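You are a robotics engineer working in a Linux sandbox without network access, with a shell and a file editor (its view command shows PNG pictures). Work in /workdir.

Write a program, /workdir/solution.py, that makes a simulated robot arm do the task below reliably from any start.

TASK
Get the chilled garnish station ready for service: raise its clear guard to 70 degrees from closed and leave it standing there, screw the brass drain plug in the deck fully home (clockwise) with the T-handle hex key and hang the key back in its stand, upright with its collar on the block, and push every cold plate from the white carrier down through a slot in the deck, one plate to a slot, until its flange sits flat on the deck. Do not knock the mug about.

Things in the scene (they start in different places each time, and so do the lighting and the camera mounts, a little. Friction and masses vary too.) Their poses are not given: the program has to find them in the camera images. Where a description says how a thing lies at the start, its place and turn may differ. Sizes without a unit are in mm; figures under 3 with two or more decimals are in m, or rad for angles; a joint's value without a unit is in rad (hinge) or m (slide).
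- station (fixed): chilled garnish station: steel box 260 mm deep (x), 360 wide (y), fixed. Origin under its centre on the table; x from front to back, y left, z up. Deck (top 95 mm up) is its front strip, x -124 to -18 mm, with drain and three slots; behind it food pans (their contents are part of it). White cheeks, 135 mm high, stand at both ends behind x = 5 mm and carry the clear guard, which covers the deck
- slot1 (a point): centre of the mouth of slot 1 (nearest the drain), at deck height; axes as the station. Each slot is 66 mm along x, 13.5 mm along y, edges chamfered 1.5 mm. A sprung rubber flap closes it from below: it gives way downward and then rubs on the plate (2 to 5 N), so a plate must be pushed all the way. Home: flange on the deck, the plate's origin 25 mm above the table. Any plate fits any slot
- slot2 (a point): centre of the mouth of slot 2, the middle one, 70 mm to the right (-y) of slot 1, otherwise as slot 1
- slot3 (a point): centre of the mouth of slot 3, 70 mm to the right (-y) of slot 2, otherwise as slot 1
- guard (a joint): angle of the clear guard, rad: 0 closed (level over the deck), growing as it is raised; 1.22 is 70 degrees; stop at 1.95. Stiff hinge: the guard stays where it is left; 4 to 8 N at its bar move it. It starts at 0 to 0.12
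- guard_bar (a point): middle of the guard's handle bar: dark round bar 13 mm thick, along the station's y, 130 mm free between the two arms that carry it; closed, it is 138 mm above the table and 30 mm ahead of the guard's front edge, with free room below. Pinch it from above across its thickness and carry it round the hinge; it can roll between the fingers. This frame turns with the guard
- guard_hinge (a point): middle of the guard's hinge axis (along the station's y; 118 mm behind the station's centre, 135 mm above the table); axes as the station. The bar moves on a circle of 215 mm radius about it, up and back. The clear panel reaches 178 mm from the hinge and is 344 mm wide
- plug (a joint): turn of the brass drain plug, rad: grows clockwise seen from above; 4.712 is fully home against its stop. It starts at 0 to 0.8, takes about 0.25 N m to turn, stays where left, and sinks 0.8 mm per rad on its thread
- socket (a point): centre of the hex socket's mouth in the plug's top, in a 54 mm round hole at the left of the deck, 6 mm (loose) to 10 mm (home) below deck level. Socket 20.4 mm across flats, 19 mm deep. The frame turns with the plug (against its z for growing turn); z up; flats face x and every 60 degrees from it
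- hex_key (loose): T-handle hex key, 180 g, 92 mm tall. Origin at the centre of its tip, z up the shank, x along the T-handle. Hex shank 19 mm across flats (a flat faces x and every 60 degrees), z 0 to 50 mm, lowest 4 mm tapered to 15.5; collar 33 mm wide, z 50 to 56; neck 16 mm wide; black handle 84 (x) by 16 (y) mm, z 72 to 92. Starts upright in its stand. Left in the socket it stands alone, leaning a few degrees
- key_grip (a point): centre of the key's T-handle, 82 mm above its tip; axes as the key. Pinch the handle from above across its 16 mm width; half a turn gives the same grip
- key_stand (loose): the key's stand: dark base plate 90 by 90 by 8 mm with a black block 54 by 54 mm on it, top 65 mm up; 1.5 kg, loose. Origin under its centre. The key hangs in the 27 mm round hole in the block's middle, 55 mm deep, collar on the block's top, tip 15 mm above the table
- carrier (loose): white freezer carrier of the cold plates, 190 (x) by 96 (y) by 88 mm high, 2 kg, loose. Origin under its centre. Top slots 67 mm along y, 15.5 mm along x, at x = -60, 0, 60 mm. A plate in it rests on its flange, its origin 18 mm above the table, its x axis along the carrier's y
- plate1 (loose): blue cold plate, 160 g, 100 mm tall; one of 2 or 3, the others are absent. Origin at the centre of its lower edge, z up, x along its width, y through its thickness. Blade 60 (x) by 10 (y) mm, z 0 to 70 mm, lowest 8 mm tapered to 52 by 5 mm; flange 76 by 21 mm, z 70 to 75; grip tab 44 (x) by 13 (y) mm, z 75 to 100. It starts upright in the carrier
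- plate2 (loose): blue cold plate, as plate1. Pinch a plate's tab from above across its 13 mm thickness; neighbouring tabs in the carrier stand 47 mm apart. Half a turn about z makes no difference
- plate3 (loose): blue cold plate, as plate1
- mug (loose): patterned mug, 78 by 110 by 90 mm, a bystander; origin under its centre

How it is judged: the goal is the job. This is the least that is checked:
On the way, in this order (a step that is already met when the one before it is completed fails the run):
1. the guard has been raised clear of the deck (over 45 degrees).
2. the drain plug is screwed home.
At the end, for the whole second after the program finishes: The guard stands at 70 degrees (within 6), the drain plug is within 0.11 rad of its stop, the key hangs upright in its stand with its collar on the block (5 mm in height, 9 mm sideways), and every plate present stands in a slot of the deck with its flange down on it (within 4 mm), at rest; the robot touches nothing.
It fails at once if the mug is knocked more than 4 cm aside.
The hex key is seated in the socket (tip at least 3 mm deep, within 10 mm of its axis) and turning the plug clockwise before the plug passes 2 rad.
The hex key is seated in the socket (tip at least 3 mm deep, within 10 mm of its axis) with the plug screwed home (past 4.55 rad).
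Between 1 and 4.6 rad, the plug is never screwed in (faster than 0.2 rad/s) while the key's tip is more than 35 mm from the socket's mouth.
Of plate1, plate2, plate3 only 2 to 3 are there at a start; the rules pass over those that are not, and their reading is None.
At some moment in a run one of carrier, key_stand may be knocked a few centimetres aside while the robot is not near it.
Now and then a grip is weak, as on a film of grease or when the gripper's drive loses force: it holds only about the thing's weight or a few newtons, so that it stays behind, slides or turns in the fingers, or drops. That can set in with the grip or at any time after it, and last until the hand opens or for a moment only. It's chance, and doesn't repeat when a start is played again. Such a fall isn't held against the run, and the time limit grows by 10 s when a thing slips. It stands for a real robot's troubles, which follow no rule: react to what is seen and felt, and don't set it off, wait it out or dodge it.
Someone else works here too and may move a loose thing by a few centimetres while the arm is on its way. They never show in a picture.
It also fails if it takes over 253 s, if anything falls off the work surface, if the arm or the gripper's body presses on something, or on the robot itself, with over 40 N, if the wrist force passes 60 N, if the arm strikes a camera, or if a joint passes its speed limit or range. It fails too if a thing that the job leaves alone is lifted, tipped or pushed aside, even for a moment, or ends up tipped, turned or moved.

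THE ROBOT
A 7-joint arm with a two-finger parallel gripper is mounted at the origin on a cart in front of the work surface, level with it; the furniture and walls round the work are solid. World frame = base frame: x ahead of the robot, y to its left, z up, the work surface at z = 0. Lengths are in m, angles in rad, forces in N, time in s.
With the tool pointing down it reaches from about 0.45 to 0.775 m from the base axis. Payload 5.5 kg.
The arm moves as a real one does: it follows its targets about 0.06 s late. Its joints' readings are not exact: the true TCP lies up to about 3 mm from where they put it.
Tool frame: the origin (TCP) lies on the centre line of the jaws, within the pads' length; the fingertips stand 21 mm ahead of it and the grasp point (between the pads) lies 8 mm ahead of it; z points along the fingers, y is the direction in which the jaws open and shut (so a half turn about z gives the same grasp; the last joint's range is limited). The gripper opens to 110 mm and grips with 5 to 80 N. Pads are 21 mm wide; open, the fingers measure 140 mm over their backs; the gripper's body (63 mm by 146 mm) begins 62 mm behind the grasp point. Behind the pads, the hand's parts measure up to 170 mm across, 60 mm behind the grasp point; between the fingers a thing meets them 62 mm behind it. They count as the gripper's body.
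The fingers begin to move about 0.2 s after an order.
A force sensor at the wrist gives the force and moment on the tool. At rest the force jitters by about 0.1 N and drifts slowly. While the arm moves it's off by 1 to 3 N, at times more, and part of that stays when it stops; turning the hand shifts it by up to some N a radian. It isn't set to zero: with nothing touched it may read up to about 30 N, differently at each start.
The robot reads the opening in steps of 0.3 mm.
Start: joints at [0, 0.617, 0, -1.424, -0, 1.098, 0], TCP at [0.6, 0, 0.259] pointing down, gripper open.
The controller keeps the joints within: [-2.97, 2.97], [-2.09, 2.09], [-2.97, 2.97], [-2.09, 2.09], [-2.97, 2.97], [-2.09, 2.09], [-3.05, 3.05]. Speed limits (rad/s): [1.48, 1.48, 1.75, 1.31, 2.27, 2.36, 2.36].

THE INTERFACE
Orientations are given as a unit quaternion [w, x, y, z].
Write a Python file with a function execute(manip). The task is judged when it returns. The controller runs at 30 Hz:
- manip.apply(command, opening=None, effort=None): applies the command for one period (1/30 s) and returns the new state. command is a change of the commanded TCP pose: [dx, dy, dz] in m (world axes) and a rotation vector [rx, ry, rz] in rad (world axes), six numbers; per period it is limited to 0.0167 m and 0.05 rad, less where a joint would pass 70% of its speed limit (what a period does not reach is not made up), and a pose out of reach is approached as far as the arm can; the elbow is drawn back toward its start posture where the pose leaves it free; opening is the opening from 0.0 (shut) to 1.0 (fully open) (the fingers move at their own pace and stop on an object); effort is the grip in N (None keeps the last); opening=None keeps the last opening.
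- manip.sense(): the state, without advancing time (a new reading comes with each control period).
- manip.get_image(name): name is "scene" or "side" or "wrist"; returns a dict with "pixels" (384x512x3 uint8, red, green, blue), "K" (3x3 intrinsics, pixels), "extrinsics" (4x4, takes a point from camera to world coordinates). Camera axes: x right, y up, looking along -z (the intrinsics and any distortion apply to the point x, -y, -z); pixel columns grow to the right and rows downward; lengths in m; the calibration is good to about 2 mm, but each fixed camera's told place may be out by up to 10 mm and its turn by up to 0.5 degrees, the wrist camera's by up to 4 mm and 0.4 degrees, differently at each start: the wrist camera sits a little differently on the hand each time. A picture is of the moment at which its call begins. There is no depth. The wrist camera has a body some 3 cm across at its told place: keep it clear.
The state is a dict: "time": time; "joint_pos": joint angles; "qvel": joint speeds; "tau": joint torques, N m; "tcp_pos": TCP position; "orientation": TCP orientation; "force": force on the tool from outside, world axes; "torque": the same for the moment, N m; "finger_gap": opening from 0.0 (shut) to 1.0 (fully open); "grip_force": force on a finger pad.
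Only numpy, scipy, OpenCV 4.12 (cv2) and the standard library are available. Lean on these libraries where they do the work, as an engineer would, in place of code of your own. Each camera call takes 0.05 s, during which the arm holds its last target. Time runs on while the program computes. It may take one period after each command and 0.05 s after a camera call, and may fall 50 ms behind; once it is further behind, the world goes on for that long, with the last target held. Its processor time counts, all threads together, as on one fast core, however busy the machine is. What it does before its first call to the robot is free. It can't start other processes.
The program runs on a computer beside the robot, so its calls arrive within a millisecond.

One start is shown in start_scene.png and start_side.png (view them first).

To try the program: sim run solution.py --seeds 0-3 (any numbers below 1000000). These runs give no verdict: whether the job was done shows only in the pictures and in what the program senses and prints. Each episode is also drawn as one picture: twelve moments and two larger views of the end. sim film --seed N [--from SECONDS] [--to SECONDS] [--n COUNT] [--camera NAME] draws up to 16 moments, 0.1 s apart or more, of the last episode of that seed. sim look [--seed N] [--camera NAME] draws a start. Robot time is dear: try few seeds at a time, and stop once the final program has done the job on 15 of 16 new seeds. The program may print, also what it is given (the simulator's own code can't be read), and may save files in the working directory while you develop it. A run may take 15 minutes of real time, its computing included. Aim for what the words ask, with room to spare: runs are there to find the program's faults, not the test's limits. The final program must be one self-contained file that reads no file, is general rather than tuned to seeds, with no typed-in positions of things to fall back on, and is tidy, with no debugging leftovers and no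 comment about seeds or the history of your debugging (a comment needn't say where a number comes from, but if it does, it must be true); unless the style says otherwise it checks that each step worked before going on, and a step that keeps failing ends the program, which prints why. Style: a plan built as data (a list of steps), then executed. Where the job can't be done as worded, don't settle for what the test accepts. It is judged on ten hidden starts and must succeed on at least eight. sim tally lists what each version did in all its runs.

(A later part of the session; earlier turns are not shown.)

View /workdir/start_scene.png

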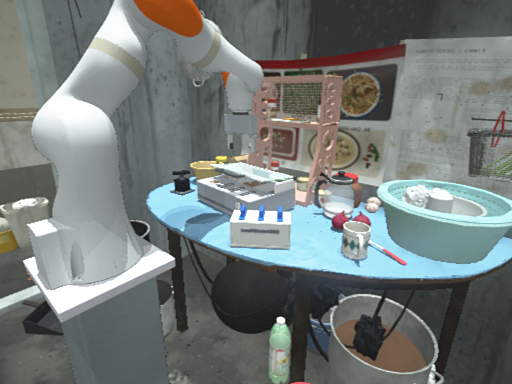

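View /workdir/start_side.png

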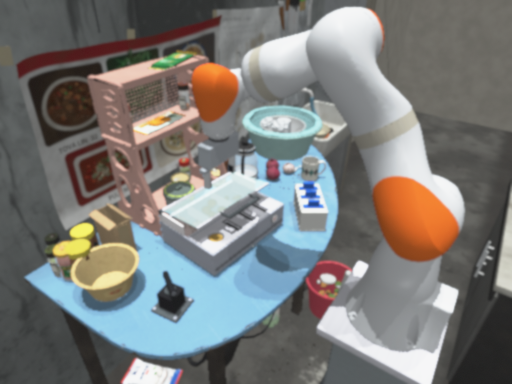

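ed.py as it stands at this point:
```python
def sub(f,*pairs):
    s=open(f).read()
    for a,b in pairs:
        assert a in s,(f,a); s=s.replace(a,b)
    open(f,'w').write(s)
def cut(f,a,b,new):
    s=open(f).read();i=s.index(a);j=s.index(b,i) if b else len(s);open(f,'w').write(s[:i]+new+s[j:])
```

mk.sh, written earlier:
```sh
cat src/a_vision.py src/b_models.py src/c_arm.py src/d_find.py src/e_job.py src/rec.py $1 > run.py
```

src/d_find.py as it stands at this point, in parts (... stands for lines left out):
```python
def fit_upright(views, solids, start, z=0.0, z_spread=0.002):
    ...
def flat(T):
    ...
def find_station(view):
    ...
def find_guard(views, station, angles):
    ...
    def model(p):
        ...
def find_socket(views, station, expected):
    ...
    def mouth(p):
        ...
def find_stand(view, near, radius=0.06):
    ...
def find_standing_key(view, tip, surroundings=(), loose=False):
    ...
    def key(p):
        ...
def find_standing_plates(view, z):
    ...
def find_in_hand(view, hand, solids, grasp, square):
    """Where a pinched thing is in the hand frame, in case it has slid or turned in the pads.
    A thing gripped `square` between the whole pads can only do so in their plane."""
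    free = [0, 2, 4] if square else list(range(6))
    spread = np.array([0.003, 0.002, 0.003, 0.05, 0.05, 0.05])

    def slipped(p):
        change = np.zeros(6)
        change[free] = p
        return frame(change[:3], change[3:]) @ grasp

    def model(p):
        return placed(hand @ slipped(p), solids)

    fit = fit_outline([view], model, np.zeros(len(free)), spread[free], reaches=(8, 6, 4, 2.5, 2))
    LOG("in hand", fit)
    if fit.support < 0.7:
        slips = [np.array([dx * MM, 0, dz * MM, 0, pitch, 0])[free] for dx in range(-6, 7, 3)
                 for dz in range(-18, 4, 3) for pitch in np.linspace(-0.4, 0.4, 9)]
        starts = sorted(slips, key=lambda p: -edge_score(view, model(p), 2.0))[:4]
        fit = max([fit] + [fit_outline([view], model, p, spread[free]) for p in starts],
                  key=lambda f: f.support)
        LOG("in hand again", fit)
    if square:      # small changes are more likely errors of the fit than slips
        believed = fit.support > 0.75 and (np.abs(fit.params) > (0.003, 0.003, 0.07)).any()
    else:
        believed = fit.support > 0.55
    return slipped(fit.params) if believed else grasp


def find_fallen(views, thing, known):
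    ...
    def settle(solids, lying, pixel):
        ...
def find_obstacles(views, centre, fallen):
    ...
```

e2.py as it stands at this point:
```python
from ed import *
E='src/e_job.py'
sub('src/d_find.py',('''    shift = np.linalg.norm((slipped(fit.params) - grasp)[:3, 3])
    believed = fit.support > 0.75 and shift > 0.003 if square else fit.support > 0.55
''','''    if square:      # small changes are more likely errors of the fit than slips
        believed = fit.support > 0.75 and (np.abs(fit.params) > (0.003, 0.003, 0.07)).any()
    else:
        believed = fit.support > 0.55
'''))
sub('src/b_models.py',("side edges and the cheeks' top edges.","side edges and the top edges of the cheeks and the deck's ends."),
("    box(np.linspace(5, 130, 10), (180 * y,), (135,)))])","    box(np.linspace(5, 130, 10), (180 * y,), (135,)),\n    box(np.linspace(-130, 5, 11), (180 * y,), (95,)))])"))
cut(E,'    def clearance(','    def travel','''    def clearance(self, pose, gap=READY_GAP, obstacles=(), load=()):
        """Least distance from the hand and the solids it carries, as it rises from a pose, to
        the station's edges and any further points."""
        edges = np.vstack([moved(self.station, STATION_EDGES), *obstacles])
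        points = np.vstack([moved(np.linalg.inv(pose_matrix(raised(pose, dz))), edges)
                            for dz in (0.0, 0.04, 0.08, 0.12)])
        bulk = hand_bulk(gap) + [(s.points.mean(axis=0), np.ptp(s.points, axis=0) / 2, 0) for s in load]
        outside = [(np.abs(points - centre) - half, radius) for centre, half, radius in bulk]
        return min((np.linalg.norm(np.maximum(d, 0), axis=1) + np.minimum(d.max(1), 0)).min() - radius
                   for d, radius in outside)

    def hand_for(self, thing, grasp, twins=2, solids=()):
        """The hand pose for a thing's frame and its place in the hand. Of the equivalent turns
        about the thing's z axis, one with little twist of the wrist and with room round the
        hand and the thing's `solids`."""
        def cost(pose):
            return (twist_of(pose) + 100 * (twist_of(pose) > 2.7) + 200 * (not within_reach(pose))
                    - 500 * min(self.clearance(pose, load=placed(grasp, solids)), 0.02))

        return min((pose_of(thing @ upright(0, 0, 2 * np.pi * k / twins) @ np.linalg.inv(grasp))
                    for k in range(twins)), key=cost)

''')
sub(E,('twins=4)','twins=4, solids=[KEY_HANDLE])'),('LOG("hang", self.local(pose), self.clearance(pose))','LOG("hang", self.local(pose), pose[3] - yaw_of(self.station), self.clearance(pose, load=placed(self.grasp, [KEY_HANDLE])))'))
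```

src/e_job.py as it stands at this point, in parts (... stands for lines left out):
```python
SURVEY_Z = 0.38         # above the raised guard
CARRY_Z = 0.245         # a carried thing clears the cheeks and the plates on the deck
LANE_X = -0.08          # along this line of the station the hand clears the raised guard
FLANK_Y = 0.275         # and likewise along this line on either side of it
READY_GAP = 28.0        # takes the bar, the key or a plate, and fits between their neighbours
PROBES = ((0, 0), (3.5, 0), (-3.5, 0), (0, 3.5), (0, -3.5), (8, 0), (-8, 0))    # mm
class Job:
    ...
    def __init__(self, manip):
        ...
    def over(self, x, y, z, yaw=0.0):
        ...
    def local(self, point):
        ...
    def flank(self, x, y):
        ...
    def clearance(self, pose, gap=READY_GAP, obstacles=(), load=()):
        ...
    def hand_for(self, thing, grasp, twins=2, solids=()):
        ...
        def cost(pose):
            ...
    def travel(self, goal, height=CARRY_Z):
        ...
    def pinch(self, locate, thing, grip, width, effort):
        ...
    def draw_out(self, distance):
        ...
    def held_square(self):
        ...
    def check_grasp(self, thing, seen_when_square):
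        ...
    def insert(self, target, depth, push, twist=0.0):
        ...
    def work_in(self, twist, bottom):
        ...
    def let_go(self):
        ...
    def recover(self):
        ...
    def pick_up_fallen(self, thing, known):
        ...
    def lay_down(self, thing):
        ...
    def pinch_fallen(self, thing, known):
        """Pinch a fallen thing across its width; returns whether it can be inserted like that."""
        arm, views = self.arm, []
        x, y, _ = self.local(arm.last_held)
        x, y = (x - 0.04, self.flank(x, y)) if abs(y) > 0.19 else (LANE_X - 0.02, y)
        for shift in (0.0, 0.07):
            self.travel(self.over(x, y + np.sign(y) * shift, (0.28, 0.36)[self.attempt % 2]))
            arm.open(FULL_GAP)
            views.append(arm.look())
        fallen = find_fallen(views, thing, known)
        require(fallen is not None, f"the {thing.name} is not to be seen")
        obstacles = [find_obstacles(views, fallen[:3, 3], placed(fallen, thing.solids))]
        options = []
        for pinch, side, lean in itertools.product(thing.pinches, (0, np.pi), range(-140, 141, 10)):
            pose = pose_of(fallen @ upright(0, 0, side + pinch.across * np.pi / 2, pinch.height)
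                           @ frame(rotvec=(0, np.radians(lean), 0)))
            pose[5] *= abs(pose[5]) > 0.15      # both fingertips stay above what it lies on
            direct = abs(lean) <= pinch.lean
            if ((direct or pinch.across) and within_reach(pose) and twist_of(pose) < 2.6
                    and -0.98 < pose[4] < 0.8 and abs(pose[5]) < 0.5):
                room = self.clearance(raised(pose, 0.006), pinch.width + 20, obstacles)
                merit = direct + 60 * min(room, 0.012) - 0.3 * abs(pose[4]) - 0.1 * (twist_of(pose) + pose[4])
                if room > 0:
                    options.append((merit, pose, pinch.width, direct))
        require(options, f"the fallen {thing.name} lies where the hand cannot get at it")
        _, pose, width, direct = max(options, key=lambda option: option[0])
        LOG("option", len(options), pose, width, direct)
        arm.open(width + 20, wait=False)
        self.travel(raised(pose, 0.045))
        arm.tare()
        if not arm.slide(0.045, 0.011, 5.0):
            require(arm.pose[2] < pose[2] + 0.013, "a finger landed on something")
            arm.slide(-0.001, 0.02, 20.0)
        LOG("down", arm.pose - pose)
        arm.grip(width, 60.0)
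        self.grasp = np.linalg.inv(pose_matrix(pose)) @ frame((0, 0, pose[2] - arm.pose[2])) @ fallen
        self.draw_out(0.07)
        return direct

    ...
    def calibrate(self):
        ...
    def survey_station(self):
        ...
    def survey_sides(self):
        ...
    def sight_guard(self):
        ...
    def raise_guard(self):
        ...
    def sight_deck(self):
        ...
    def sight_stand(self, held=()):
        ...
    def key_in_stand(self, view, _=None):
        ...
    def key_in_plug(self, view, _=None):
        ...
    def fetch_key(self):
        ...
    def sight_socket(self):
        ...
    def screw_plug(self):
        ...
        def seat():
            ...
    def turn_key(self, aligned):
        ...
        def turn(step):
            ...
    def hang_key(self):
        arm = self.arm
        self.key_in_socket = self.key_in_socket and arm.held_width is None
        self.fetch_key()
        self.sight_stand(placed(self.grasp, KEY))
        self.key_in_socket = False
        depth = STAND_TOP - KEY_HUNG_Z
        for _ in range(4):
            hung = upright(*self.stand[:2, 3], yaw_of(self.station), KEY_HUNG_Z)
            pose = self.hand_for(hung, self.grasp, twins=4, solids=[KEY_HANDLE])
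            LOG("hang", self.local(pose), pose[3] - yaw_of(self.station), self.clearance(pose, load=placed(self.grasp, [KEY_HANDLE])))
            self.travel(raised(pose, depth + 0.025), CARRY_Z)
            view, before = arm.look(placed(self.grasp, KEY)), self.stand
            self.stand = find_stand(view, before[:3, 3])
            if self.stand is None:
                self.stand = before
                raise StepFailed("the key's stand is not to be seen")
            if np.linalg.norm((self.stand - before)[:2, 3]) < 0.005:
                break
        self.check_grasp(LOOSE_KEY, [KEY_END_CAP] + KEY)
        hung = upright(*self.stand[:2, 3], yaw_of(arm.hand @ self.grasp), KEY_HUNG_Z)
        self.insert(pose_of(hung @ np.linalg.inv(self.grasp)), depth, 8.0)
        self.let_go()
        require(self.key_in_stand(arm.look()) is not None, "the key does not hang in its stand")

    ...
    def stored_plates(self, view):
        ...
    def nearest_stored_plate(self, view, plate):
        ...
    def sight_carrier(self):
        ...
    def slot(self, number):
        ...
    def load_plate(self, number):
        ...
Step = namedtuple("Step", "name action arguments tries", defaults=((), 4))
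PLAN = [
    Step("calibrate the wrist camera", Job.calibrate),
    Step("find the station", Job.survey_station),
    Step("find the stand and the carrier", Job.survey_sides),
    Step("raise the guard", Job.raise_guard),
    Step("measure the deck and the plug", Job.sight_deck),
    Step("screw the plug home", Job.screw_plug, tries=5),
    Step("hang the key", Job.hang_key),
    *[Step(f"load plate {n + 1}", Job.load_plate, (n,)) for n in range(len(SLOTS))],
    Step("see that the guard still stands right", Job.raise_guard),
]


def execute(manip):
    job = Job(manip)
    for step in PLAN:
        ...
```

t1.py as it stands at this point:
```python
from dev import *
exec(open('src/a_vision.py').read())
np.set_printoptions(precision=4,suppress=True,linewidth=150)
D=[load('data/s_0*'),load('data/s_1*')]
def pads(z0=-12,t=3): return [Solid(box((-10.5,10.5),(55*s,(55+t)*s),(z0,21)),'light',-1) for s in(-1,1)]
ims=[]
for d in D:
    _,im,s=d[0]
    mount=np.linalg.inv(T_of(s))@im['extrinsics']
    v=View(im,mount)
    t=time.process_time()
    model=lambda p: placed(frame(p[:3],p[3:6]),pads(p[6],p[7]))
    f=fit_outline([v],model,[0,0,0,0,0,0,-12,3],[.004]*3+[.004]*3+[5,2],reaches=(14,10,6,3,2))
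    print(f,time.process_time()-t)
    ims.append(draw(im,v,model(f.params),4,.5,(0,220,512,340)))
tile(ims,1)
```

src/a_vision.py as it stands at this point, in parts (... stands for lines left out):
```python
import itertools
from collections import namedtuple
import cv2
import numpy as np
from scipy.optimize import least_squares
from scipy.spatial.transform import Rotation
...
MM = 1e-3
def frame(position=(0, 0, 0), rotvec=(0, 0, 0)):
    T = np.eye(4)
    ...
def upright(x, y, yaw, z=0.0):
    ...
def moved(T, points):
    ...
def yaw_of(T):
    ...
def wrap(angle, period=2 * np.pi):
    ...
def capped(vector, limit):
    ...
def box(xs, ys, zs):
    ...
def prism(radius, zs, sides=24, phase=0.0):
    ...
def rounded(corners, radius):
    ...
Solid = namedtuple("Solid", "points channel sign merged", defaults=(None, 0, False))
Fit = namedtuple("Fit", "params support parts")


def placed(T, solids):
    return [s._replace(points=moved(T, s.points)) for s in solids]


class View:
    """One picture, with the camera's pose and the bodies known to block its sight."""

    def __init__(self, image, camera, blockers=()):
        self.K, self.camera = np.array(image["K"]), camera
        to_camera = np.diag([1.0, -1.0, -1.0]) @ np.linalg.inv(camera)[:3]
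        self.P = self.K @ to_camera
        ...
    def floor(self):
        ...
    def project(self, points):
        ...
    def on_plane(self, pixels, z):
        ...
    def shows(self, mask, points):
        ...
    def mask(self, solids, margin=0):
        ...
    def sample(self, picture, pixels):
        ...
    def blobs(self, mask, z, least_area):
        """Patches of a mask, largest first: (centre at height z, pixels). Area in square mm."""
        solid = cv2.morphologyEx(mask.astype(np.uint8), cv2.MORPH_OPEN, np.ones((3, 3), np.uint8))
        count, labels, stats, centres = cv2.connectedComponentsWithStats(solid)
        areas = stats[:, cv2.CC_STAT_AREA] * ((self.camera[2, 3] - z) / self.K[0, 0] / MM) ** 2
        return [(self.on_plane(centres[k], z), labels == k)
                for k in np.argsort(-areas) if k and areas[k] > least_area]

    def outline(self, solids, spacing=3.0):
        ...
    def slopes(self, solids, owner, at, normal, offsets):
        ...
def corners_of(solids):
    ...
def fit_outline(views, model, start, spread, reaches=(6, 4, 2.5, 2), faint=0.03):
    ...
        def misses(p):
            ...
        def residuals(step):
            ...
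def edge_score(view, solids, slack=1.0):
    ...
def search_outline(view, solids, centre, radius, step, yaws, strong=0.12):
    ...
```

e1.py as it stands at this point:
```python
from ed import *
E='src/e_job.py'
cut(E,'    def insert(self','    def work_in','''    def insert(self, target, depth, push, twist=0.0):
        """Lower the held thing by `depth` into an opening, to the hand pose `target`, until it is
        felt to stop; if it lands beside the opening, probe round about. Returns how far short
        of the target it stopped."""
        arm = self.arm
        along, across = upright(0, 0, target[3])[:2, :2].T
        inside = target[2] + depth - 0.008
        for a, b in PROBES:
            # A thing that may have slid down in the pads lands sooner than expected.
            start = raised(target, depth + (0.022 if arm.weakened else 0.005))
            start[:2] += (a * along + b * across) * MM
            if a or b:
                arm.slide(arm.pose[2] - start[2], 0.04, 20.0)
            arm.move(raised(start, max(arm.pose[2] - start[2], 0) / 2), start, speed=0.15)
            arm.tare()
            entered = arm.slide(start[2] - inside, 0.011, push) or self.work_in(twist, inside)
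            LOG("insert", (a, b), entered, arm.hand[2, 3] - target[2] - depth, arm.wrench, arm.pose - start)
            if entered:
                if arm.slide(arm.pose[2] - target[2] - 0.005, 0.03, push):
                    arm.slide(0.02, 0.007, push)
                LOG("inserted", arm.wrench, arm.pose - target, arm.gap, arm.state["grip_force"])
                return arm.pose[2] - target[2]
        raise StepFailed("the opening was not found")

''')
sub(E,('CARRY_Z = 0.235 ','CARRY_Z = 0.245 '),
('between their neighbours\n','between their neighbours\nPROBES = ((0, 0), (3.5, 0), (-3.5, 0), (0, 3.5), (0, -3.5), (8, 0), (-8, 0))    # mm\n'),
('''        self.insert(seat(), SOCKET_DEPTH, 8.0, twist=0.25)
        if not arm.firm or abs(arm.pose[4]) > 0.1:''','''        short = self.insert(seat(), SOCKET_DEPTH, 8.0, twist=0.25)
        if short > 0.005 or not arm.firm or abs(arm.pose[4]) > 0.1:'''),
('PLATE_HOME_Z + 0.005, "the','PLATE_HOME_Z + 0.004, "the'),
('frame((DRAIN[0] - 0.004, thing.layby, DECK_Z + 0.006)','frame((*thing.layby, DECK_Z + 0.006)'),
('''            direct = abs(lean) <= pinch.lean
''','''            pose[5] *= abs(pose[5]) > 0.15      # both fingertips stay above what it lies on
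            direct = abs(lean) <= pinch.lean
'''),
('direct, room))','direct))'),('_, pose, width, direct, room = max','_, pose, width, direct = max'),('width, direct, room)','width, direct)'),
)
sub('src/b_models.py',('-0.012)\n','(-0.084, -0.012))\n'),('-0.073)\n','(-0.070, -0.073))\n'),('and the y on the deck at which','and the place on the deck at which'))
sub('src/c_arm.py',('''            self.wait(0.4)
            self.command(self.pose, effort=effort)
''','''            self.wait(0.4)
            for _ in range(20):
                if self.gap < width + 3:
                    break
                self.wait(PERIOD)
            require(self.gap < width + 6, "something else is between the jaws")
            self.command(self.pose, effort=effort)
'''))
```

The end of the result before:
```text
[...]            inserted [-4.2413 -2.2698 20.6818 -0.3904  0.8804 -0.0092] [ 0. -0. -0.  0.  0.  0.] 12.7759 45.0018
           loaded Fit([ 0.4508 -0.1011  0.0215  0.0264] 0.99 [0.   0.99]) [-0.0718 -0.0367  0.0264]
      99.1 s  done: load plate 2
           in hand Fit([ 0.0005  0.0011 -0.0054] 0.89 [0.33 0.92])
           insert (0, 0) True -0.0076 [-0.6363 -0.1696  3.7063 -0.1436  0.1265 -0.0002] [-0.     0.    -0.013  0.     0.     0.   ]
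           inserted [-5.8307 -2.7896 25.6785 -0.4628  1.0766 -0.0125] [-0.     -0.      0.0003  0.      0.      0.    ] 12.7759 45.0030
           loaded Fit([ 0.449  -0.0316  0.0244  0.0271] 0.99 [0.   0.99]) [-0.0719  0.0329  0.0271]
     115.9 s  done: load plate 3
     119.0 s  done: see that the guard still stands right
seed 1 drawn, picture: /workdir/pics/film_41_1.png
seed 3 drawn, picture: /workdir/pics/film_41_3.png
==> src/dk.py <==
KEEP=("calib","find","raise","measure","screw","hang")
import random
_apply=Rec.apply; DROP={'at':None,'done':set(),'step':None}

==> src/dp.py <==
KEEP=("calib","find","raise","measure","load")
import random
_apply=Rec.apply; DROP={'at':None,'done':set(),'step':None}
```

```bash
cd /workdir; sed -i 's/(0.003, 0.003, 0.07)/(0.003, 0.003, 0.09)/' src/d_find.py; sh mk.sh src/dk.py; cp run.py run_dk.py; sh mk.sh src/dp.py; cp run.py run_dp.py; (sim run run_dk.py --seeds 4,12; sim run run_dp.py --seeds 9,5) 2>&1 | grep -E "^seed|peaks|done|fail|hang|insert|loaded|in hand|Giv|Trace|Error|DROP|option|down" | cut -c1-200
```

```text
seed 4: stopped at 55.29 s: the arm or the gripper's body pressed on something with over 40 N (gripper body/arm wrist3 on guard_c2) (55.29 s, 2.19 s of it while the program computed)
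  peaks (forces smoothed over 0.04 s; joint_speed as a share of its limit): {'wrist_N': 41.95, 'joint_speed': 0.7}
       0.0 s  done: calibrate the wrist camera
       1.3 s  done: find the station
       6.8 s  done: find the stand and the carrier
      20.3 s  done: raise the guard
      25.3 s  done: measure the deck and the plug
       DROP at 34.1583 [ 0.6275 -0.3301  0.2242]
      34.7 s  failed to screw the plug home: the grip gave way
           option 17 [ 0.4792 -0.3764  0.0073  0.0792 -0.9039 -0.    ] 84.0000 True
           down [-0.0001 -0.      0.0111  0.     -0.      0.    ]
           hang [ 0.0586 -0.2739  0.0947] 1.5708 -0.0264
seed 12: ran (52.55 s, 4.13 s of it while the program computed)
  peaks (forces smoothed over 0.04 s; joint_speed as a share of its limit): {'wrist_N': 10.24, 'joint_speed': 0.61}; upsets: ['carrier knocked at 14.1 s']
       0.0 s  done: calibrate the wrist camera
       1.3 s  done: find the station
       6.4 s  done: find the stand and the carrier
      20.4 s  done: raise the guard
      25.4 s  done: measure the deck and the plug
       DROP at 36.475 [ 0.4723 -0.3012  0.253 ]
      37.1 s  failed to screw the plug home: the grip gave way
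      42.7 s  failed to screw the plug home: the fallen key lies where the hand cannot get at it
      49.4 s  failed to screw the plug home: the fallen key lies where the hand cannot get at it
    Giving up: could not screw the plug home in 3 tries.
seed 4 drawn, picture: /workdir/pics/film_43_4.png
seed 12 drawn, picture: /workdir/pics/film_43_12.png
seed 9: ran (159.81 s, 3.31 s of it while the program computed)
  peaks (forces smoothed over 0.04 s; joint_speed as a share of its limit): {'wrist_N': 21.84, 'joint_speed': 0.58}; upsets: ['key_stand knocked at 36.5 s']
       0.0 s  done: calibrate the wrist camera
       1.3 s  done: find the station
       6.8 s  done: find the stand and the carrier
      20.5 s  done: raise the guard
      25.6 s  done: measure the deck and the plug
           in hand Fit([-0.0001  0.0016 -0.0112] 1.00 [1. 1.])
       DROP at 36.0583 [ 0.5085 -0.0779  0.2387]
      36.7 s  failed to load plate 1: the grip gave way
           option 42 [ 0.5066 -0.0399  0.1675 -1.4862 -0.1054 -0.    ] 44.0000 True
           down [ 0. -0.  0.  0.  0.  0.]
           in hand Fit([-0.0009  0.     -0.0027  0.0019 -0.0191 -0.0036] 1.00 [1. 1. 1.])
           insert (0, 0) True -0.0077 [ 0.1577 -0.0052  1.9973  0.1023  0.0621  0.0052] [ 0.     0.    -0.013 -0.     0.     0.   ]
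           inserted [-2.8064  1.5676 19.7638  1.4643  1.0592  0.1213] [ 0.      0.0005 -0.0008 -0.      0.      0.    ] 43.3271 60.0601
           loaded Fit([ 0.5078 -0.0789  0.0806  0.0254] 1.00 [1. 1.]) [-0.0728 -0.106   0.0254]
      60.8 s  done: load plate 1
       DROP at 70.65 [ 0.5031 -0.0171  0.2508]
           in hand Fit([ 0.0078  0.0004 -0.0352] 0.15 [0.   0.17])
           in hand again Fit([ 0.0085  0.0145 -0.4824] 0.24 [0.   0.29])
      71.3 s  failed to load plate 2: the grip gave way
           option 40 [ 0.5089 -0.0842  0.135   1.6569 -0.3809 -0.    ] 44.0000 True
           down [-0.  0.  0.  0.  0.  0.]
           in hand Fit([ 0.0007  0.0002  0.0011 -0.0079 -0.014  -0.0042] 0.93 [1.   0.59 1.  ])
           insert (0, 0) True -0.0076 [0.0868 1.0061 3.9087 0.7193 0.0606 0.0686] [ 0.     0.    -0.013  0.     0.     0.   ]
           inserted [-0.6753 -0.0554 18.2217  2.1888  0.6878  0.2903] [0.    0.001 0.    0.    0.    0.   ] 43.3271 60.0597
           loaded Fit([ 0.5019 -0.0096  0.0813  0.0253] 0.99 [0.95 1.  ]) [-0.0731 -0.0363  0.0253]
      98.7 s  done: load plate 2
       DROP at 107.5833 [ 0.503  -0.1706  0.253 ]
     108.2 s  failed to load plate 3: the grip gave way
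           option 34 [ 0.4965  0.0607  0.1003  1.6464 -0.0938 -0.    ] 60.0000 False
           down [-0.      0.      0.0092  0.      0.      0.    ]
           option 39 [ 0.4805  0.1075  0.1022 -1.4829 -0.8237  0.    ] 44.0000 True
           down [-0.      0.0001  0.01    0.      0.      0.    ]
           in hand Fit([ 0.0041  0.0001  0.     -0.0048  0.025   0.0112] 0.95 [1.   0.72 1.  ])
           insert (0, 0) True -0.0077 [ 0.4682 -0.1864  4.6673 -0.6675 -0.045   0.0431] [ 0.     0.    -0.013  0.     0.     0.   ]
           inserted [-0.9957 -0.8125 17.6122 -2.2782  0.3941 -0.0989] [ 0.     -0.0012 -0.0009  0.      0.      0.    ] 43.3271 60.0594
           loaded Fit([0.497  0.0598 0.0823 0.0253] 1.00 [1. 1.]) [-0.0722  0.0332  0.0253]
     158.3 s  done: load plate 3
seed 5: ran (127.96 s, 3.17 s of it while the program computed)
  peaks (forces smoothed over 0.04 s; joint_speed as a share of its limit): {'wrist_N': 27.82, 'joint_speed': 0.6}; upsets: ['key_stand knocked at 52.2 s']
       0.0 s  done: calibrate the wrist camera
       1.3 s  done: find the station
       6.9 s  done: find the stand and the carrier
      20.6 s  done: raise the guard
      25.6 s  done: measure the deck and the plug
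       DROP at 36.5083 [ 0.4471 -0.1423  0.2389]
           in hand Fit([ 0.0002  0.0012 -0.0141] 0.96 [0.   0.96])
      37.1 s  failed to load plate 1: the grip gave way
           option 36 [ 0.4409 -0.2417  0.0996 -1.6274 -0.1178 -0.    ] 44.0000 False
           down [0. 0. 0. 0. 0. 0.]
           option 44 [ 0.4459  0.0461  0.1053 -1.6395 -0.9508 -0.    ] 44.0000 True
           down [-0.      0.0001  0.0067  0.      0.      0.    ]
           in hand Fit([ 0.001   0.     -0.0024  0.0142 -0.0218  0.0052] 0.98 [1.   0.85 1.  ])
           insert (0, 0) True -0.0076 [ 0.0653  1.7714  1.8035  0.7215 -0.0698  0.007 ] [ 0.    -0.    -0.013  0.     0.     0.   ]
           inserted [-0.4036  1.3699 16.762   1.8786  0.4443  0.2076] [ 0.      0.0017 -0.001   0.      0.      0.    ] 43.3271 59.9988
           loaded Fit([ 0.4461 -0.1431 -0.0692  0.0254] 1.00 [1. 1.]) [-0.0731 -0.1058  0.0254]
      86.8 s  done: load plate 1
       DROP at 96.4333 [ 0.4462 -0.1341  0.253 ]
      97.0 s  failed to load plate 2: the grip gave way
           option 21 [ 0.4468  0.021   0.1029 -1.4284 -0.8338 -0.2189] 44.0000 True
     110.5 s  failed to load plate 2: a finger landed on something
           option 33 [ 0.447   0.0211  0.1031 -1.444  -0.8364 -0.1965] 44.0000 True
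     126.7 s  failed to load plate 2: a finger landed on something
    Giving up: could not load plate 2 in 3 tries.
seed 5 drawn, picture: /workdir/pics/film_45_5.png
seed 9 drawn, picture: /workdir/pics/film_45_9.png
```

```bash
cd /workdir; cat > e3.py <<'EOF'
from ed import *
E='src/e_job.py'
sub(E,('twins=4, solids=[KEY_HANDLE])\n','twins=12, solids=[KEY_HANDLE])\n            require(self.clearance(pose) > -0.003, "there is no room for the hand at the stand")\n'))
EOF
python3 e3.py; python3 -c "
import cv2,numpy as np
a=[cv2.imread('pics/'+n)[675:] for n in ('film_43_12.png','film_45_5.png')]
cv2.imwrite('pics/m.png',np.vstack(a))"
```

View /workdir/pics/m.png

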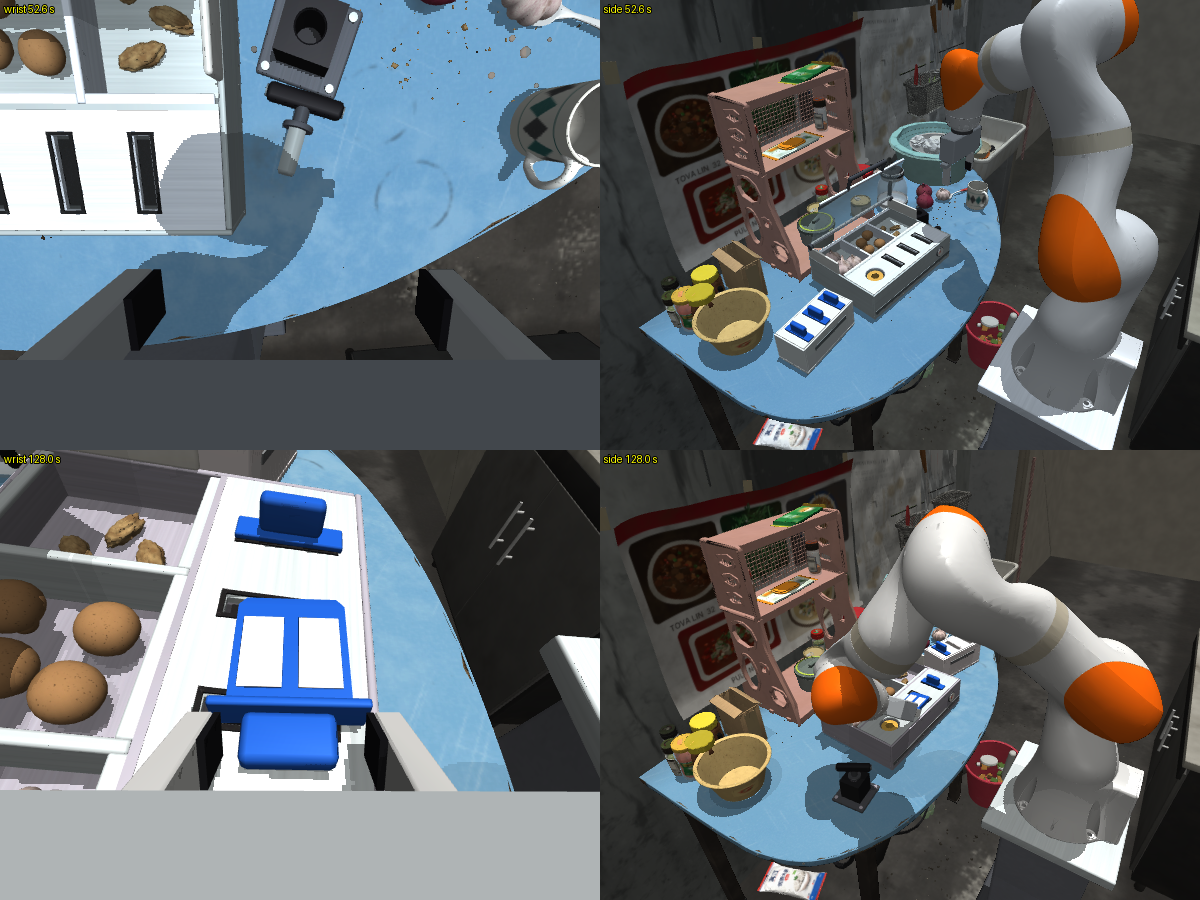

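```bash
cd /workdir; cat > e4.py <<'EOF'
from ed import *
E='src/e_job.py'
sub(E,('''            pose[5] *= abs(pose[5]) > 0.15      # both fingertips stay above what it lies on
''',''),
('''        options = []
''','''        if abs(fallen[2, 0]) < 0.2:     # take its width as level, so that both fingertips land together
            middle = frame(moved(fallen, (0, 0, thing.middle)))
            levelling = frame(rotvec=np.cross(fallen[:3, 0], (0, 0, -fallen[2, 0])))
            fallen = middle @ levelling @ np.linalg.inv(middle) @ fallen
        options = []
'''))
EOF
python3 e4.py;  sh mk.sh src/dk.py; cp run.py run_dk.py; sh mk.sh src/dp.py; cp run.py run_dp.py; (sim run run_dk.py --seeds 4; sim run run_dp.py --seeds 5) 2>&1 | grep -E "^seed|peaks|done|fail|hang|insert|loaded|in hand|Giv|Trace|Error|DROP|option|down" | cut -c1-200
```

```text
seed 4: ran (124.7 s, 3.6 s of it while the program computed)
  peaks (forces smoothed over 0.04 s; joint_speed as a share of its limit): {'wrist_N': 12.01, 'joint_speed': 0.7}
       0.0 s  done: calibrate the wrist camera
       1.3 s  done: find the station
       6.5 s  done: find the stand and the carrier
      20.0 s  done: raise the guard
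      25.0 s  done: measure the deck and the plug
       DROP at 33.8917 [ 0.6275 -0.3301  0.2242]
      34.5 s  failed to screw the plug home: the grip gave way
           option 14 [ 0.4806 -0.3779  0.0077  0.3328 -0.0291 -0.    ] 84.0000 False
           down [ 0.      0.      0.0066 -0.     -0.      0.    ]
           option 19 [ 0.5358 -0.019   0.1053 -1.7042 -0.8988 -0.    ] 84.0000 True
           down [ 0.      0.      0.0067  0.      0.     -0.    ]
           hang [ 0.0554 -0.2904  0.0957] -2.0944 0.0712
           in hand Fit([ 0.0004  0.0001 -0.003   0.0026 -0.0109  0.0051] 0.92 [0.95 0.71 1.   0.95])
           insert (0, 0) True -0.0078 [ 0.0551 -0.0677 -0.235  -0.011   0.0058 -0.002 ] [-0.     0.    -0.013  0.     0.     0.   ]
           inserted [-1.4374 -0.7417  9.3896  1.2134 -0.7561  0.1261] [-0.      0.      0.0004  0.      0.      0.    ] 83.3213 59.9910
           in hand Fit([ 0.0009  0.     -0.004 ] 0.96 [0.92 0.97 0.   1.  ])
           insert (0, 0) True -0.0077 [ 1.3688 -0.6257  0.084  -0.1226 -0.3261 -0.0016] [ 0.     0.    -0.013 -0.     0.     0.   ]
           inserted [ 0.1145 -1.0811 14.3204 -0.2787  0.0838 -0.0003] [ 0.      0.     -0.0013 -0.      0.      0.    ] 15.8310 49.9986
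     113.1 s  done: screw the plug home
           hang [ 0.0585 -0.2849  0.097 ] -0.5236 0.0337
           in hand Fit([0.0006 0.0005 0.0132] 0.77 [1.   0.61 0.   0.78])
           insert (0, 0) True -0.0078 [ 0.0402  0.1142 -0.3664  0.0043 -0.0014  0.0006] [ 0.     0.    -0.013  0.     0.     0.   ]
           inserted [-0.7466  0.5337  8.1012  0.1345  0.2006  0.0047] [ 0.     0.    -0.001  0.     0.     0.   ] 15.8310 49.9985
     123.2 s  done: hang the key
seed 4 drawn, picture: /workdir/pics/film_46_4.png
seed 5: ran (184.67 s, 3.79 s of it while the program computed)
  peaks (forces smoothed over 0.04 s; joint_speed as a share of its limit): {'wrist_N': 19.78, 'joint_speed': 0.66}; upsets: ['key_stand knocked at 52.2 s']
       0.0 s  done: calibrate the wrist camera
       1.3 s  done: find the station
       6.5 s  done: find the stand and the carrier
      20.2 s  done: raise the guard
      25.3 s  done: measure the deck and the plug
       DROP at 36.2167 [ 0.4471 -0.1423  0.2389]
           in hand Fit([ 0.0002  0.0013 -0.015 ] 0.98 [0.   0.98])
      36.8 s  failed to load plate 1: the grip gave way
           option 39 [ 0.4363 -0.2448  0.098  -1.6703  0.0425  0.    ] 44.0000 False
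           down [ 0. -0.  0.  0.  0.  0.]
           option 40 [ 0.4472  0.0441  0.1067 -1.6537 -0.9361 -0.    ] 44.0000 True
           down [ 0.      0.      0.0055  0.     -0.     -0.    ]
           in hand Fit([-0.0001 -0.     -0.003   0.008  -0.0342  0.0104] 0.98 [1.   0.85 1.  ])
           insert (0, 0) True -0.0076 [ 0.1239  1.88    3.0147  0.8433 -0.0728 -0.0241] [ 0.     0.    -0.013  0.     0.    -0.   ]
           inserted [-0.3687  1.1948 17.1002  1.9078  0.5018  0.1076] [ 0.      0.0016 -0.001   0.      0.     -0.    ] 43.3271 59.9091
           loaded Fit([ 0.4461 -0.1429 -0.0679  0.025 ] 1.00 [1. 1.]) [-0.073  -0.1056  0.025 ]
      87.4 s  done: load plate 1
       DROP at 97.1417 [ 0.4462 -0.1341  0.253 ]
      97.7 s  failed to load plate 2: the grip gave way
           option 40 [ 0.4534  0.0249  0.1073 -1.5401 -0.8206 -0.0001] 44.0000 True
           down [ 0.      0.0001  0.0049  0.     -0.      0.    ]
           in hand Fit([-0.0003 -0.     -0.0037 -0.0019  0.0218  0.0038] 0.98 [1.   0.91 1.  ])
           insert (0, 0) True -0.0076 [-0.078   1.9032  4.3683  1.0018 -0.0332  0.005 ] [ 0.     0.    -0.013  0.     0.    -0.   ]
           inserted [-0.6982  0.6864 17.0893  2.0714  0.3189  0.1556] [ 0.      0.0016 -0.0002  0.      0.     -0.    ] 43.3271 60.0026
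           loaded Fit([ 0.4506 -0.0736 -0.0687  0.0255] 1.00 [1. 1.]) [-0.0732 -0.0362  0.0255]
     124.1 s  done: load plate 2
       DROP at 133.5417 [ 0.4405 -0.1784  0.253 ]
     134.1 s  failed to load plate 3: the grip gave way
           option 29 [ 0.4523 -0.0501  0.1208 -1.5552 -0.0955 -0.0001] 60.0000 False
           down [ 0.  0. -0. -0.  0.  0.]
           option 43 [ 0.4442  0.0415  0.1056 -1.6068 -0.7719  0.    ] 44.0000 True
           down [0.     0.0001 0.0067 0.     0.     0.    ]
           in hand Fit([ 0.001   0.0001 -0.0028  0.0048 -0.0249  0.0159] 0.91 [1.  0.5 1. ])
           insert (0, 0) True -0.0076 [-0.3969 -3.1985  1.2321 -0.9579  0.0881  0.045 ] [ 0.    -0.    -0.013  0.    -0.    -0.   ]
           inserted [-0.3819 -0.1838 18.638  -2.3295  0.7146 -0.0749] [ 0.     -0.0025 -0.0011  0.     -0.     -0.    ] 43.3271 60.1081
           loaded Fit([ 0.4564 -0.0044 -0.0667  0.0258] 0.95 [0.91 0.97]) [-0.0721  0.0333  0.0258]
     183.2 s  done: load plate 3
seed 5 drawn, picture: /workdir/pics/film_47_5.png
```

```bash
cd /workdir; cat > build.py <<'EOF'
import re
doc='''"""Get the chilled garnish station ready for service.

The job is the list of steps in PLAN, at the end of this file. Each step checks its own effect
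and is tried again if it fails; a step that keeps failing ends the program, which prints why.
Things are found by fitting the outlines of their known shapes to the wrist camera's pictures,
and every contact is made slowly, under the watch of the wrist's force sensor.
"""
'''
s=''.join(open('src/'+f).read() for f in ('a_vision.py','b_models.py','c_arm.py','d_find.py','e_job.py'))
s=''.join(l for l in s.splitlines(True) if 'LOG(' not in l)
open('solution.py','w').write(doc+s.rstrip()+'\n')
EOF
python3 build.py; python3 -m pyflakes solution.py; python3 -m py_compile solution.py; awk 'length>104{print FILENAME":"FNR": "length": "$0}' solution.py; wc -l solution.py
python3 - <<'EOF'
import ast,re
s=open('/workdir/solution.py').read()
t=ast.parse(s)
names=set()
for n in ast.walk(t):
    if isinstance(n,(ast.FunctionDef,ast.ClassDef)): names.add(n.name)
    if isinstance(n,ast.Name) and isinstance(n.ctx,ast.Store): names.add(n.id)
    if isinstance(n,ast.Attribute) and isinstance(n.ctx,ast.Store): names.add(n.attr)
    if isinstance(n,ast.arg): names.add(n.arg)
print([n for n in names if len(re.findall(r'\b'+n+r'\b',s))<2])
for f in ast.walk(t):
    if isinstance(f,ast.FunctionDef):
        st={n.id for n in ast.walk(f) if isinstance(n,ast.Name) and isinstance(n.ctx,ast.Store)}|{a.arg for a in f.args.args}
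        ld={n.id for n in ast.walk(f) if isinstance(n,ast.Name) and isinstance(n.ctx,ast.Load)}
        if st-ld-{'_','self'}: print(f.name,st-ld)
EOF
```

```text
solution.py:106: 106:         patches = cv2.morphologyEx(self.table.astype(np.uint8), cv2.MORPH_OPEN, np.ones((7, 7), np.uint8))
solution.py:342: 107: KEY_END_CAP = Solid(moved(KEY_GRIP @ frame(rotvec=(0, np.pi / 2, 0)), prism(6.5, [42, 43.7], 16)), "light")
solution.py:369: 105: LOOSE_KEY = Loose("key", [KEY_HANDLE._replace(merged=True)] + KEY_STEEL, "dark", 0.082, (0.0, np.pi / 2),
solution.py:418: 106:     dip = np.arcsin(reach[2] / span) - np.arccos((fore ** 2 + span ** 2 - upper ** 2) / (2 * fore * span))
solution.py:673: 105:                       [0.0005 if loose else 0.002] * 2 + [0.001, 0.06, lean, lean], reaches=(4, 3, 2, 2))
solution.py:726: 113:         start = upright(*search_outline(first, placed(lying @ pivot, solids), first.on_plane(pixel, lying[2, 3]),
solution.py:764: 111:     for z, masks in ((0.088, [v.clear & ~v.table & ~v.floor for v in views]), (0.12, [v.blue for v in views])):
solution.py:876: 105:         require(arm.slide(0.029, 0.018, 6.0) or arm.pose[2] < closer[2] + 0.003, "a finger landed on it")
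solution.py:896: 111:         self.grasp = find_in_hand(self.arm.look(), self.arm.hand, seen_when_square if square else thing.solids,
solution.py:926: 107:             pose = raised(arm.pose, (-0.2 if load < 2 else min((load - 6) * 0.008, 0.2)) * MM) + arm.give()
solution.py:988: 110:                 merit = direct + 60 * min(room, 0.012) - 0.3 * abs(pose[4]) - 0.1 * (twist_of(pose) + pose[4])
solution.py:1243: 108:         return min(self.stored_plates(view), key=lambda p: np.linalg.norm((p - plate)[:2, 3]), default=None)
1312 solution.py
['count', 'execute']
blobs {'count'}
```

```bash
cd /workdir; cat > e5.py <<'EOF'
from ed import *
sub('src/a_vision.py',('''        patches = cv2.morphologyEx(self.table.astype(np.uint8), cv2.MORPH_OPEN, np.ones((7, 7), np.uint8))
''','''        patches = despeckled(self.table, 7)
'''),
('''        solid = cv2.morphologyEx(mask.astype(np.uint8), cv2.MORPH_OPEN, np.ones((3, 3), np.uint8))
        count, labels, stats, centres = cv2.connectedComponentsWithStats(solid)
''','''        _, labels, stats, centres = cv2.connectedComponentsWithStats(despeckled(mask, 3))
'''),
('''class View:''','''def despeckled(mask, size):
    return cv2.morphologyEx(mask.astype(np.uint8), cv2.MORPH_OPEN, np.ones((size, size), np.uint8))


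class View:'''))
sub('src/b_models.py',('''KEY_END_CAP = Solid(moved(KEY_GRIP @ frame(rotvec=(0, np.pi / 2, 0)), prism(6.5, [42, 43.7], 16)), "light")''',
'''KEY_END_CAP = Solid(moved(KEY_GRIP @ frame(rotvec=(0, np.pi / 2, 0)), prism(6.5, [42, 43.7], 16)),
                    "light")'''),
('''"dark", 0.082, (0.0, np.pi / 2),
                  (Pinch(0.082, 84.0, True, 50), Pinch(0.082, KEY_WIDTH, False, 40)), (-0.070, -0.073))''',
'''"dark", 0.082,
                  (0.0, np.pi / 2), (Pinch(0.082, 84.0, True, 50), Pinch(0.082, KEY_WIDTH, False, 40)),
                  (-0.070, -0.073))'''))
sub('src/c_arm.py',('''    dip = np.arcsin(reach[2] / span) - np.arccos((fore ** 2 + span ** 2 - upper ** 2) / (2 * fore * span))
''','''    bend = np.arccos((fore ** 2 + span ** 2 - upper ** 2) / (2 * fore * span))
    dip = np.arcsin(reach[2] / span) - bend
'''))
sub('src/d_find.py',('''[0.001, 0.06, lean, lean], reaches=(4, 3, 2, 2))''','''[0.001, 0.06, lean, lean],
                      reaches=(4, 3, 2, 2))'''),
('''        start = upright(*search_outline(first, placed(lying @ pivot, solids), first.on_plane(pixel, lying[2, 3]),
                                        0.024, 0.004, np.arange(0, 2 * np.pi, 0.13))) @ lying
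''','''        centre, yaws = first.on_plane(pixel, lying[2, 3]), np.arange(0, 2 * np.pi, 0.13)
        place = search_outline(first, placed(lying @ pivot, solids), centre, 0.024, 0.004, yaws)
        start = upright(*place) @ lying
'''),
('''not floor''' if 0 else '''    for z, masks in ((0.088, [v.clear & ~v.table & ~v.floor for v in views]), (0.12, [v.blue for v in views])):''',
'''    for z, masks in ((0.088, [v.clear & ~v.table & ~v.floor for v in views]),
                     (0.12, [v.blue for v in views])):'''))
sub('src/e_job.py',('''        require(arm.slide(0.029, 0.018, 6.0) or arm.pose[2] < closer[2] + 0.003, "a finger landed on it")
''','''        arm.slide(0.029, 0.018, 6.0)
        require(arm.pose[2] < closer[2] + 0.003, "a finger landed on it")
'''),
('''        self.grasp = find_in_hand(self.arm.look(), self.arm.hand, seen_when_square if square else thing.solids,
                                  self.grasp, square)
''','''        solids = seen_when_square if square else thing.solids
        self.grasp = find_in_hand(self.arm.look(), self.arm.hand, solids, self.grasp, square)
'''),
('''            pose = raised(arm.pose, (-0.2 if load < 2 else min((load - 6) * 0.008, 0.2)) * MM) + arm.give()
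''','''            rise = -0.2 if load < 2 else min((load - 6) * 0.008, 0.2)
            pose = raised(arm.pose, rise * MM) + arm.give()
'''),
('''                merit = direct + 60 * min(room, 0.012) - 0.3 * abs(pose[4]) - 0.1 * (twist_of(pose) + pose[4])
                if room > 0:
                    options.append((merit, pose,''','''                strain = 0.3 * abs(pose[4]) + 0.1 * (twist_of(pose) + pose[4])
                if room > 0:
                    options.append((direct + 60 * min(room, 0.012) - strain, pose,'''),
('''        return min(self.stored_plates(view), key=lambda p: np.linalg.norm((p - plate)[:2, 3]), default=None)
''','''        plates = self.stored_plates(view)
        return min(plates, key=lambda p: np.linalg.norm((p - plate)[:2, 3]), default=None)
'''),
('''    *[Step(f"load plate {n + 1}", Job.load_plate, (n,)) for n in range(len(SLOTS))],
''','''    Step("load the first plate", Job.load_plate, (0,)),
    Step("load the second plate", Job.load_plate, (1,)),
    Step("load the third plate, if there is one", Job.load_plate, (2,)),
'''))
EOF
python3 e5.py; python3 build.py; python3 -m pyflakes solution.py; awk 'length>104{print FNR": "length}' solution.py; md5sum solution.py; sim run solution.py --seeds 100-107 2>&1 | cut -c1-220
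```

```text
1a4290d9cc8a837513f5f2bada4579ae  solution.py
seed 100: ran (117.58 s, 1.38 s of it while the program computed)
  peaks (forces smoothed over 0.04 s; joint_speed as a share of its limit): {'wrist_N': 20.02, 'joint_speed': 0.7}; upsets: ['key_stand knocked at 7.3 s']
  printed:
       0.0 s  done: calibrate the wrist camera
       1.3 s  done: find the station
       6.9 s  done: find the stand and the carrier
      20.4 s  done: raise the guard
      25.5 s  done: measure the deck and the plug
      51.5 s  done: screw the plug home
      61.0 s  done: hang the key
      79.3 s  done: load the first plate
      95.8 s  done: load the second plate
     113.1 s  done: load the third plate, if there is one
     116.2 s  done: see that the guard still stands right
seed 101: ran (121.89 s, 1.32 s of it while the program computed)
  peaks (forces smoothed over 0.04 s; joint_speed as a share of its limit): {'wrist_N': 19.81, 'joint_speed': 0.58}; upsets: ['carrier knocked at 27.4 s']
  printed:
       0.0 s  done: calibrate the wrist camera
       1.3 s  done: find the station
       6.7 s  done: find the stand and the carrier
      20.4 s  done: raise the guard
      25.5 s  done: measure the deck and the plug
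      55.0 s  done: screw the plug home
      64.8 s  done: hang the key
      83.8 s  done: load the first plate
     101.0 s  done: load the second plate
     117.4 s  done: load the third plate, if there is one
     120.5 s  done: see that the guard still stands right
seed 102: ran (124.65 s, 1.38 s of it while the program computed)
  peaks (forces smoothed over 0.04 s; joint_speed as a share of its limit): {'wrist_N': 23.65, 'joint_speed': 0.53}; upsets: ['key_stand knocked at 9.7 s']
  printed:
       0.0 s  done: calibrate the wrist camera
       1.3 s  done: find the station
       6.7 s  done: find the stand and the carrier
      20.6 s  done: raise the guard
      25.6 s  done: measure the deck and the plug
      52.9 s  done: screw the plug home
      62.9 s  done: hang the key
      82.8 s  done: load the first plate
     100.2 s  done: load the second plate
     120.2 s  done: load the third plate, if there is one
     123.3 s  done: see that the guard still stands right
seed 103: ran (106.63 s, 1.22 s of it while the program computed)
  peaks (forces smoothed over 0.04 s; joint_speed as a share of its limit): {'wrist_N': 19.67, 'joint_speed': 0.56}; upsets: ['key_stand knocked at 21.0 s']
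  printed:
       0.0 s  done: calibrate the wrist camera
       1.3 s  done: find the station
       7.0 s  done: find the stand and the carrier
      20.7 s  done: raise the guard
      25.8 s  done: measure the deck and the plug
      52.9 s  done: screw the plug home
      62.6 s  done: hang the key
      81.5 s  done: load the first plate
      98.5 s  done: load the second plate
     101.4 s  done: load the third plate, if there is one
     105.3 s  done: see that the guard still stands right
seed 104: ran (115.6 s, 1.37 s of it while the program computed)
  peaks (forces smoothed over 0.04 s; joint_speed as a share of its limit): {'wrist_N': 14.96, 'joint_speed': 0.68}; upsets: ['carrier knocked at 26.2 s']
  printed:
       0.0 s  done: calibrate the wrist camera
       1.3 s  done: find the station
       6.9 s  done: find the stand and the carrier
      20.6 s  done: raise the guard
      25.6 s  done: measure the deck and the plug
      50.5 s  done: screw the plug home
      59.8 s  done: hang the key
      78.4 s  done: load the first plate
      94.7 s  done: load the second plate
     111.1 s  done: load the third plate, if there is one
     114.2 s  done: see that the guard still stands right
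seed 105: ran (110.26 s, 1.14 s of it while the program computed)
  peaks (forces smoothed over 0.04 s; joint_speed as a share of its limit): {'wrist_N': 18.14, 'joint_speed': 0.61}; upsets: ['carrier knocked at 26.2 s']
  printed:
       0.0 s  done: calibrate the wrist camera
       1.3 s  done: find the station
       6.5 s  done: find the stand and the carrier
      20.3 s  done: raise the guard
      25.4 s  done: measure the deck and the plug
      51.0 s  done: screw the plug home
      60.8 s  done: hang the key
      83.6 s  done: load the first plate
     101.3 s  done: load the second plate
     104.2 s  done: load the third plate, if there is one
     108.9 s  done: see that the guard still stands right
seed 106: ran (125.29 s, 1.43 s of it while the program computed)
  peaks (forces smoothed over 0.04 s; joint_speed as a share of its limit): {'wrist_N': 21.41, 'joint_speed': 0.69}; upsets: ['carrier knocked at 40.6 s']
  printed:
       0.0 s  done: calibrate the wrist camera
       1.3 s  done: find the station
       6.8 s  done: find the stand and the carrier
      20.4 s  done: raise the guard
      25.5 s  done: measure the deck and the plug
      54.9 s  done: screw the plug home
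      65.4 s  done: hang the key
      84.4 s  done: load the first plate
              the grip is weak (8 N): taking hold again
     103.6 s  done: load the second plate
     120.8 s  done: load the third plate, if there is one
     123.9 s  done: see that the guard still stands right
seed 107: ran (123.69 s, 1.36 s of it while the program computed)
  peaks (forces smoothed over 0.04 s; joint_speed as a share of its limit): {'wrist_N': 19.6, 'joint_speed': 0.7}; upsets: ['carrier knocked at 46.2 s']
  printed:
       0.0 s  done: calibrate the wrist camera
       1.3 s  done: find the station
       6.1 s  done: find the stand and the carrier
      20.4 s  done: raise the guard
      25.5 s  done: measure the deck and the plug
      52.1 s  done: screw the plug home
      62.2 s  done: hang the key
              the grip is weak (20 N): taking hold again
      83.4 s  done: load the first plate
     101.8 s  done: load the second plate
     119.2 s  done: load the third plate, if there is one
     122.3 s  done: see that the guard still stands right
seed 100 drawn, picture: /workdir/pics/film_55_100.png
seed 101 drawn, picture: /workdir/pics/film_55_101.png
seed 102 drawn, picture: /workdir/pics/film_55_102.png
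seed 103 drawn, picture: /workdir/pics/film_55_103.png
seed 104 drawn, picture: /workdir/pics/film_55_104.png
seed 105 drawn, picture: /workdir/pics/film_55_105.png
seed 106 drawn, picture: /workdir/pics/film_55_106.png
seed 107 drawn, picture: /workdir/pics/film_55_107.png
8 run
```

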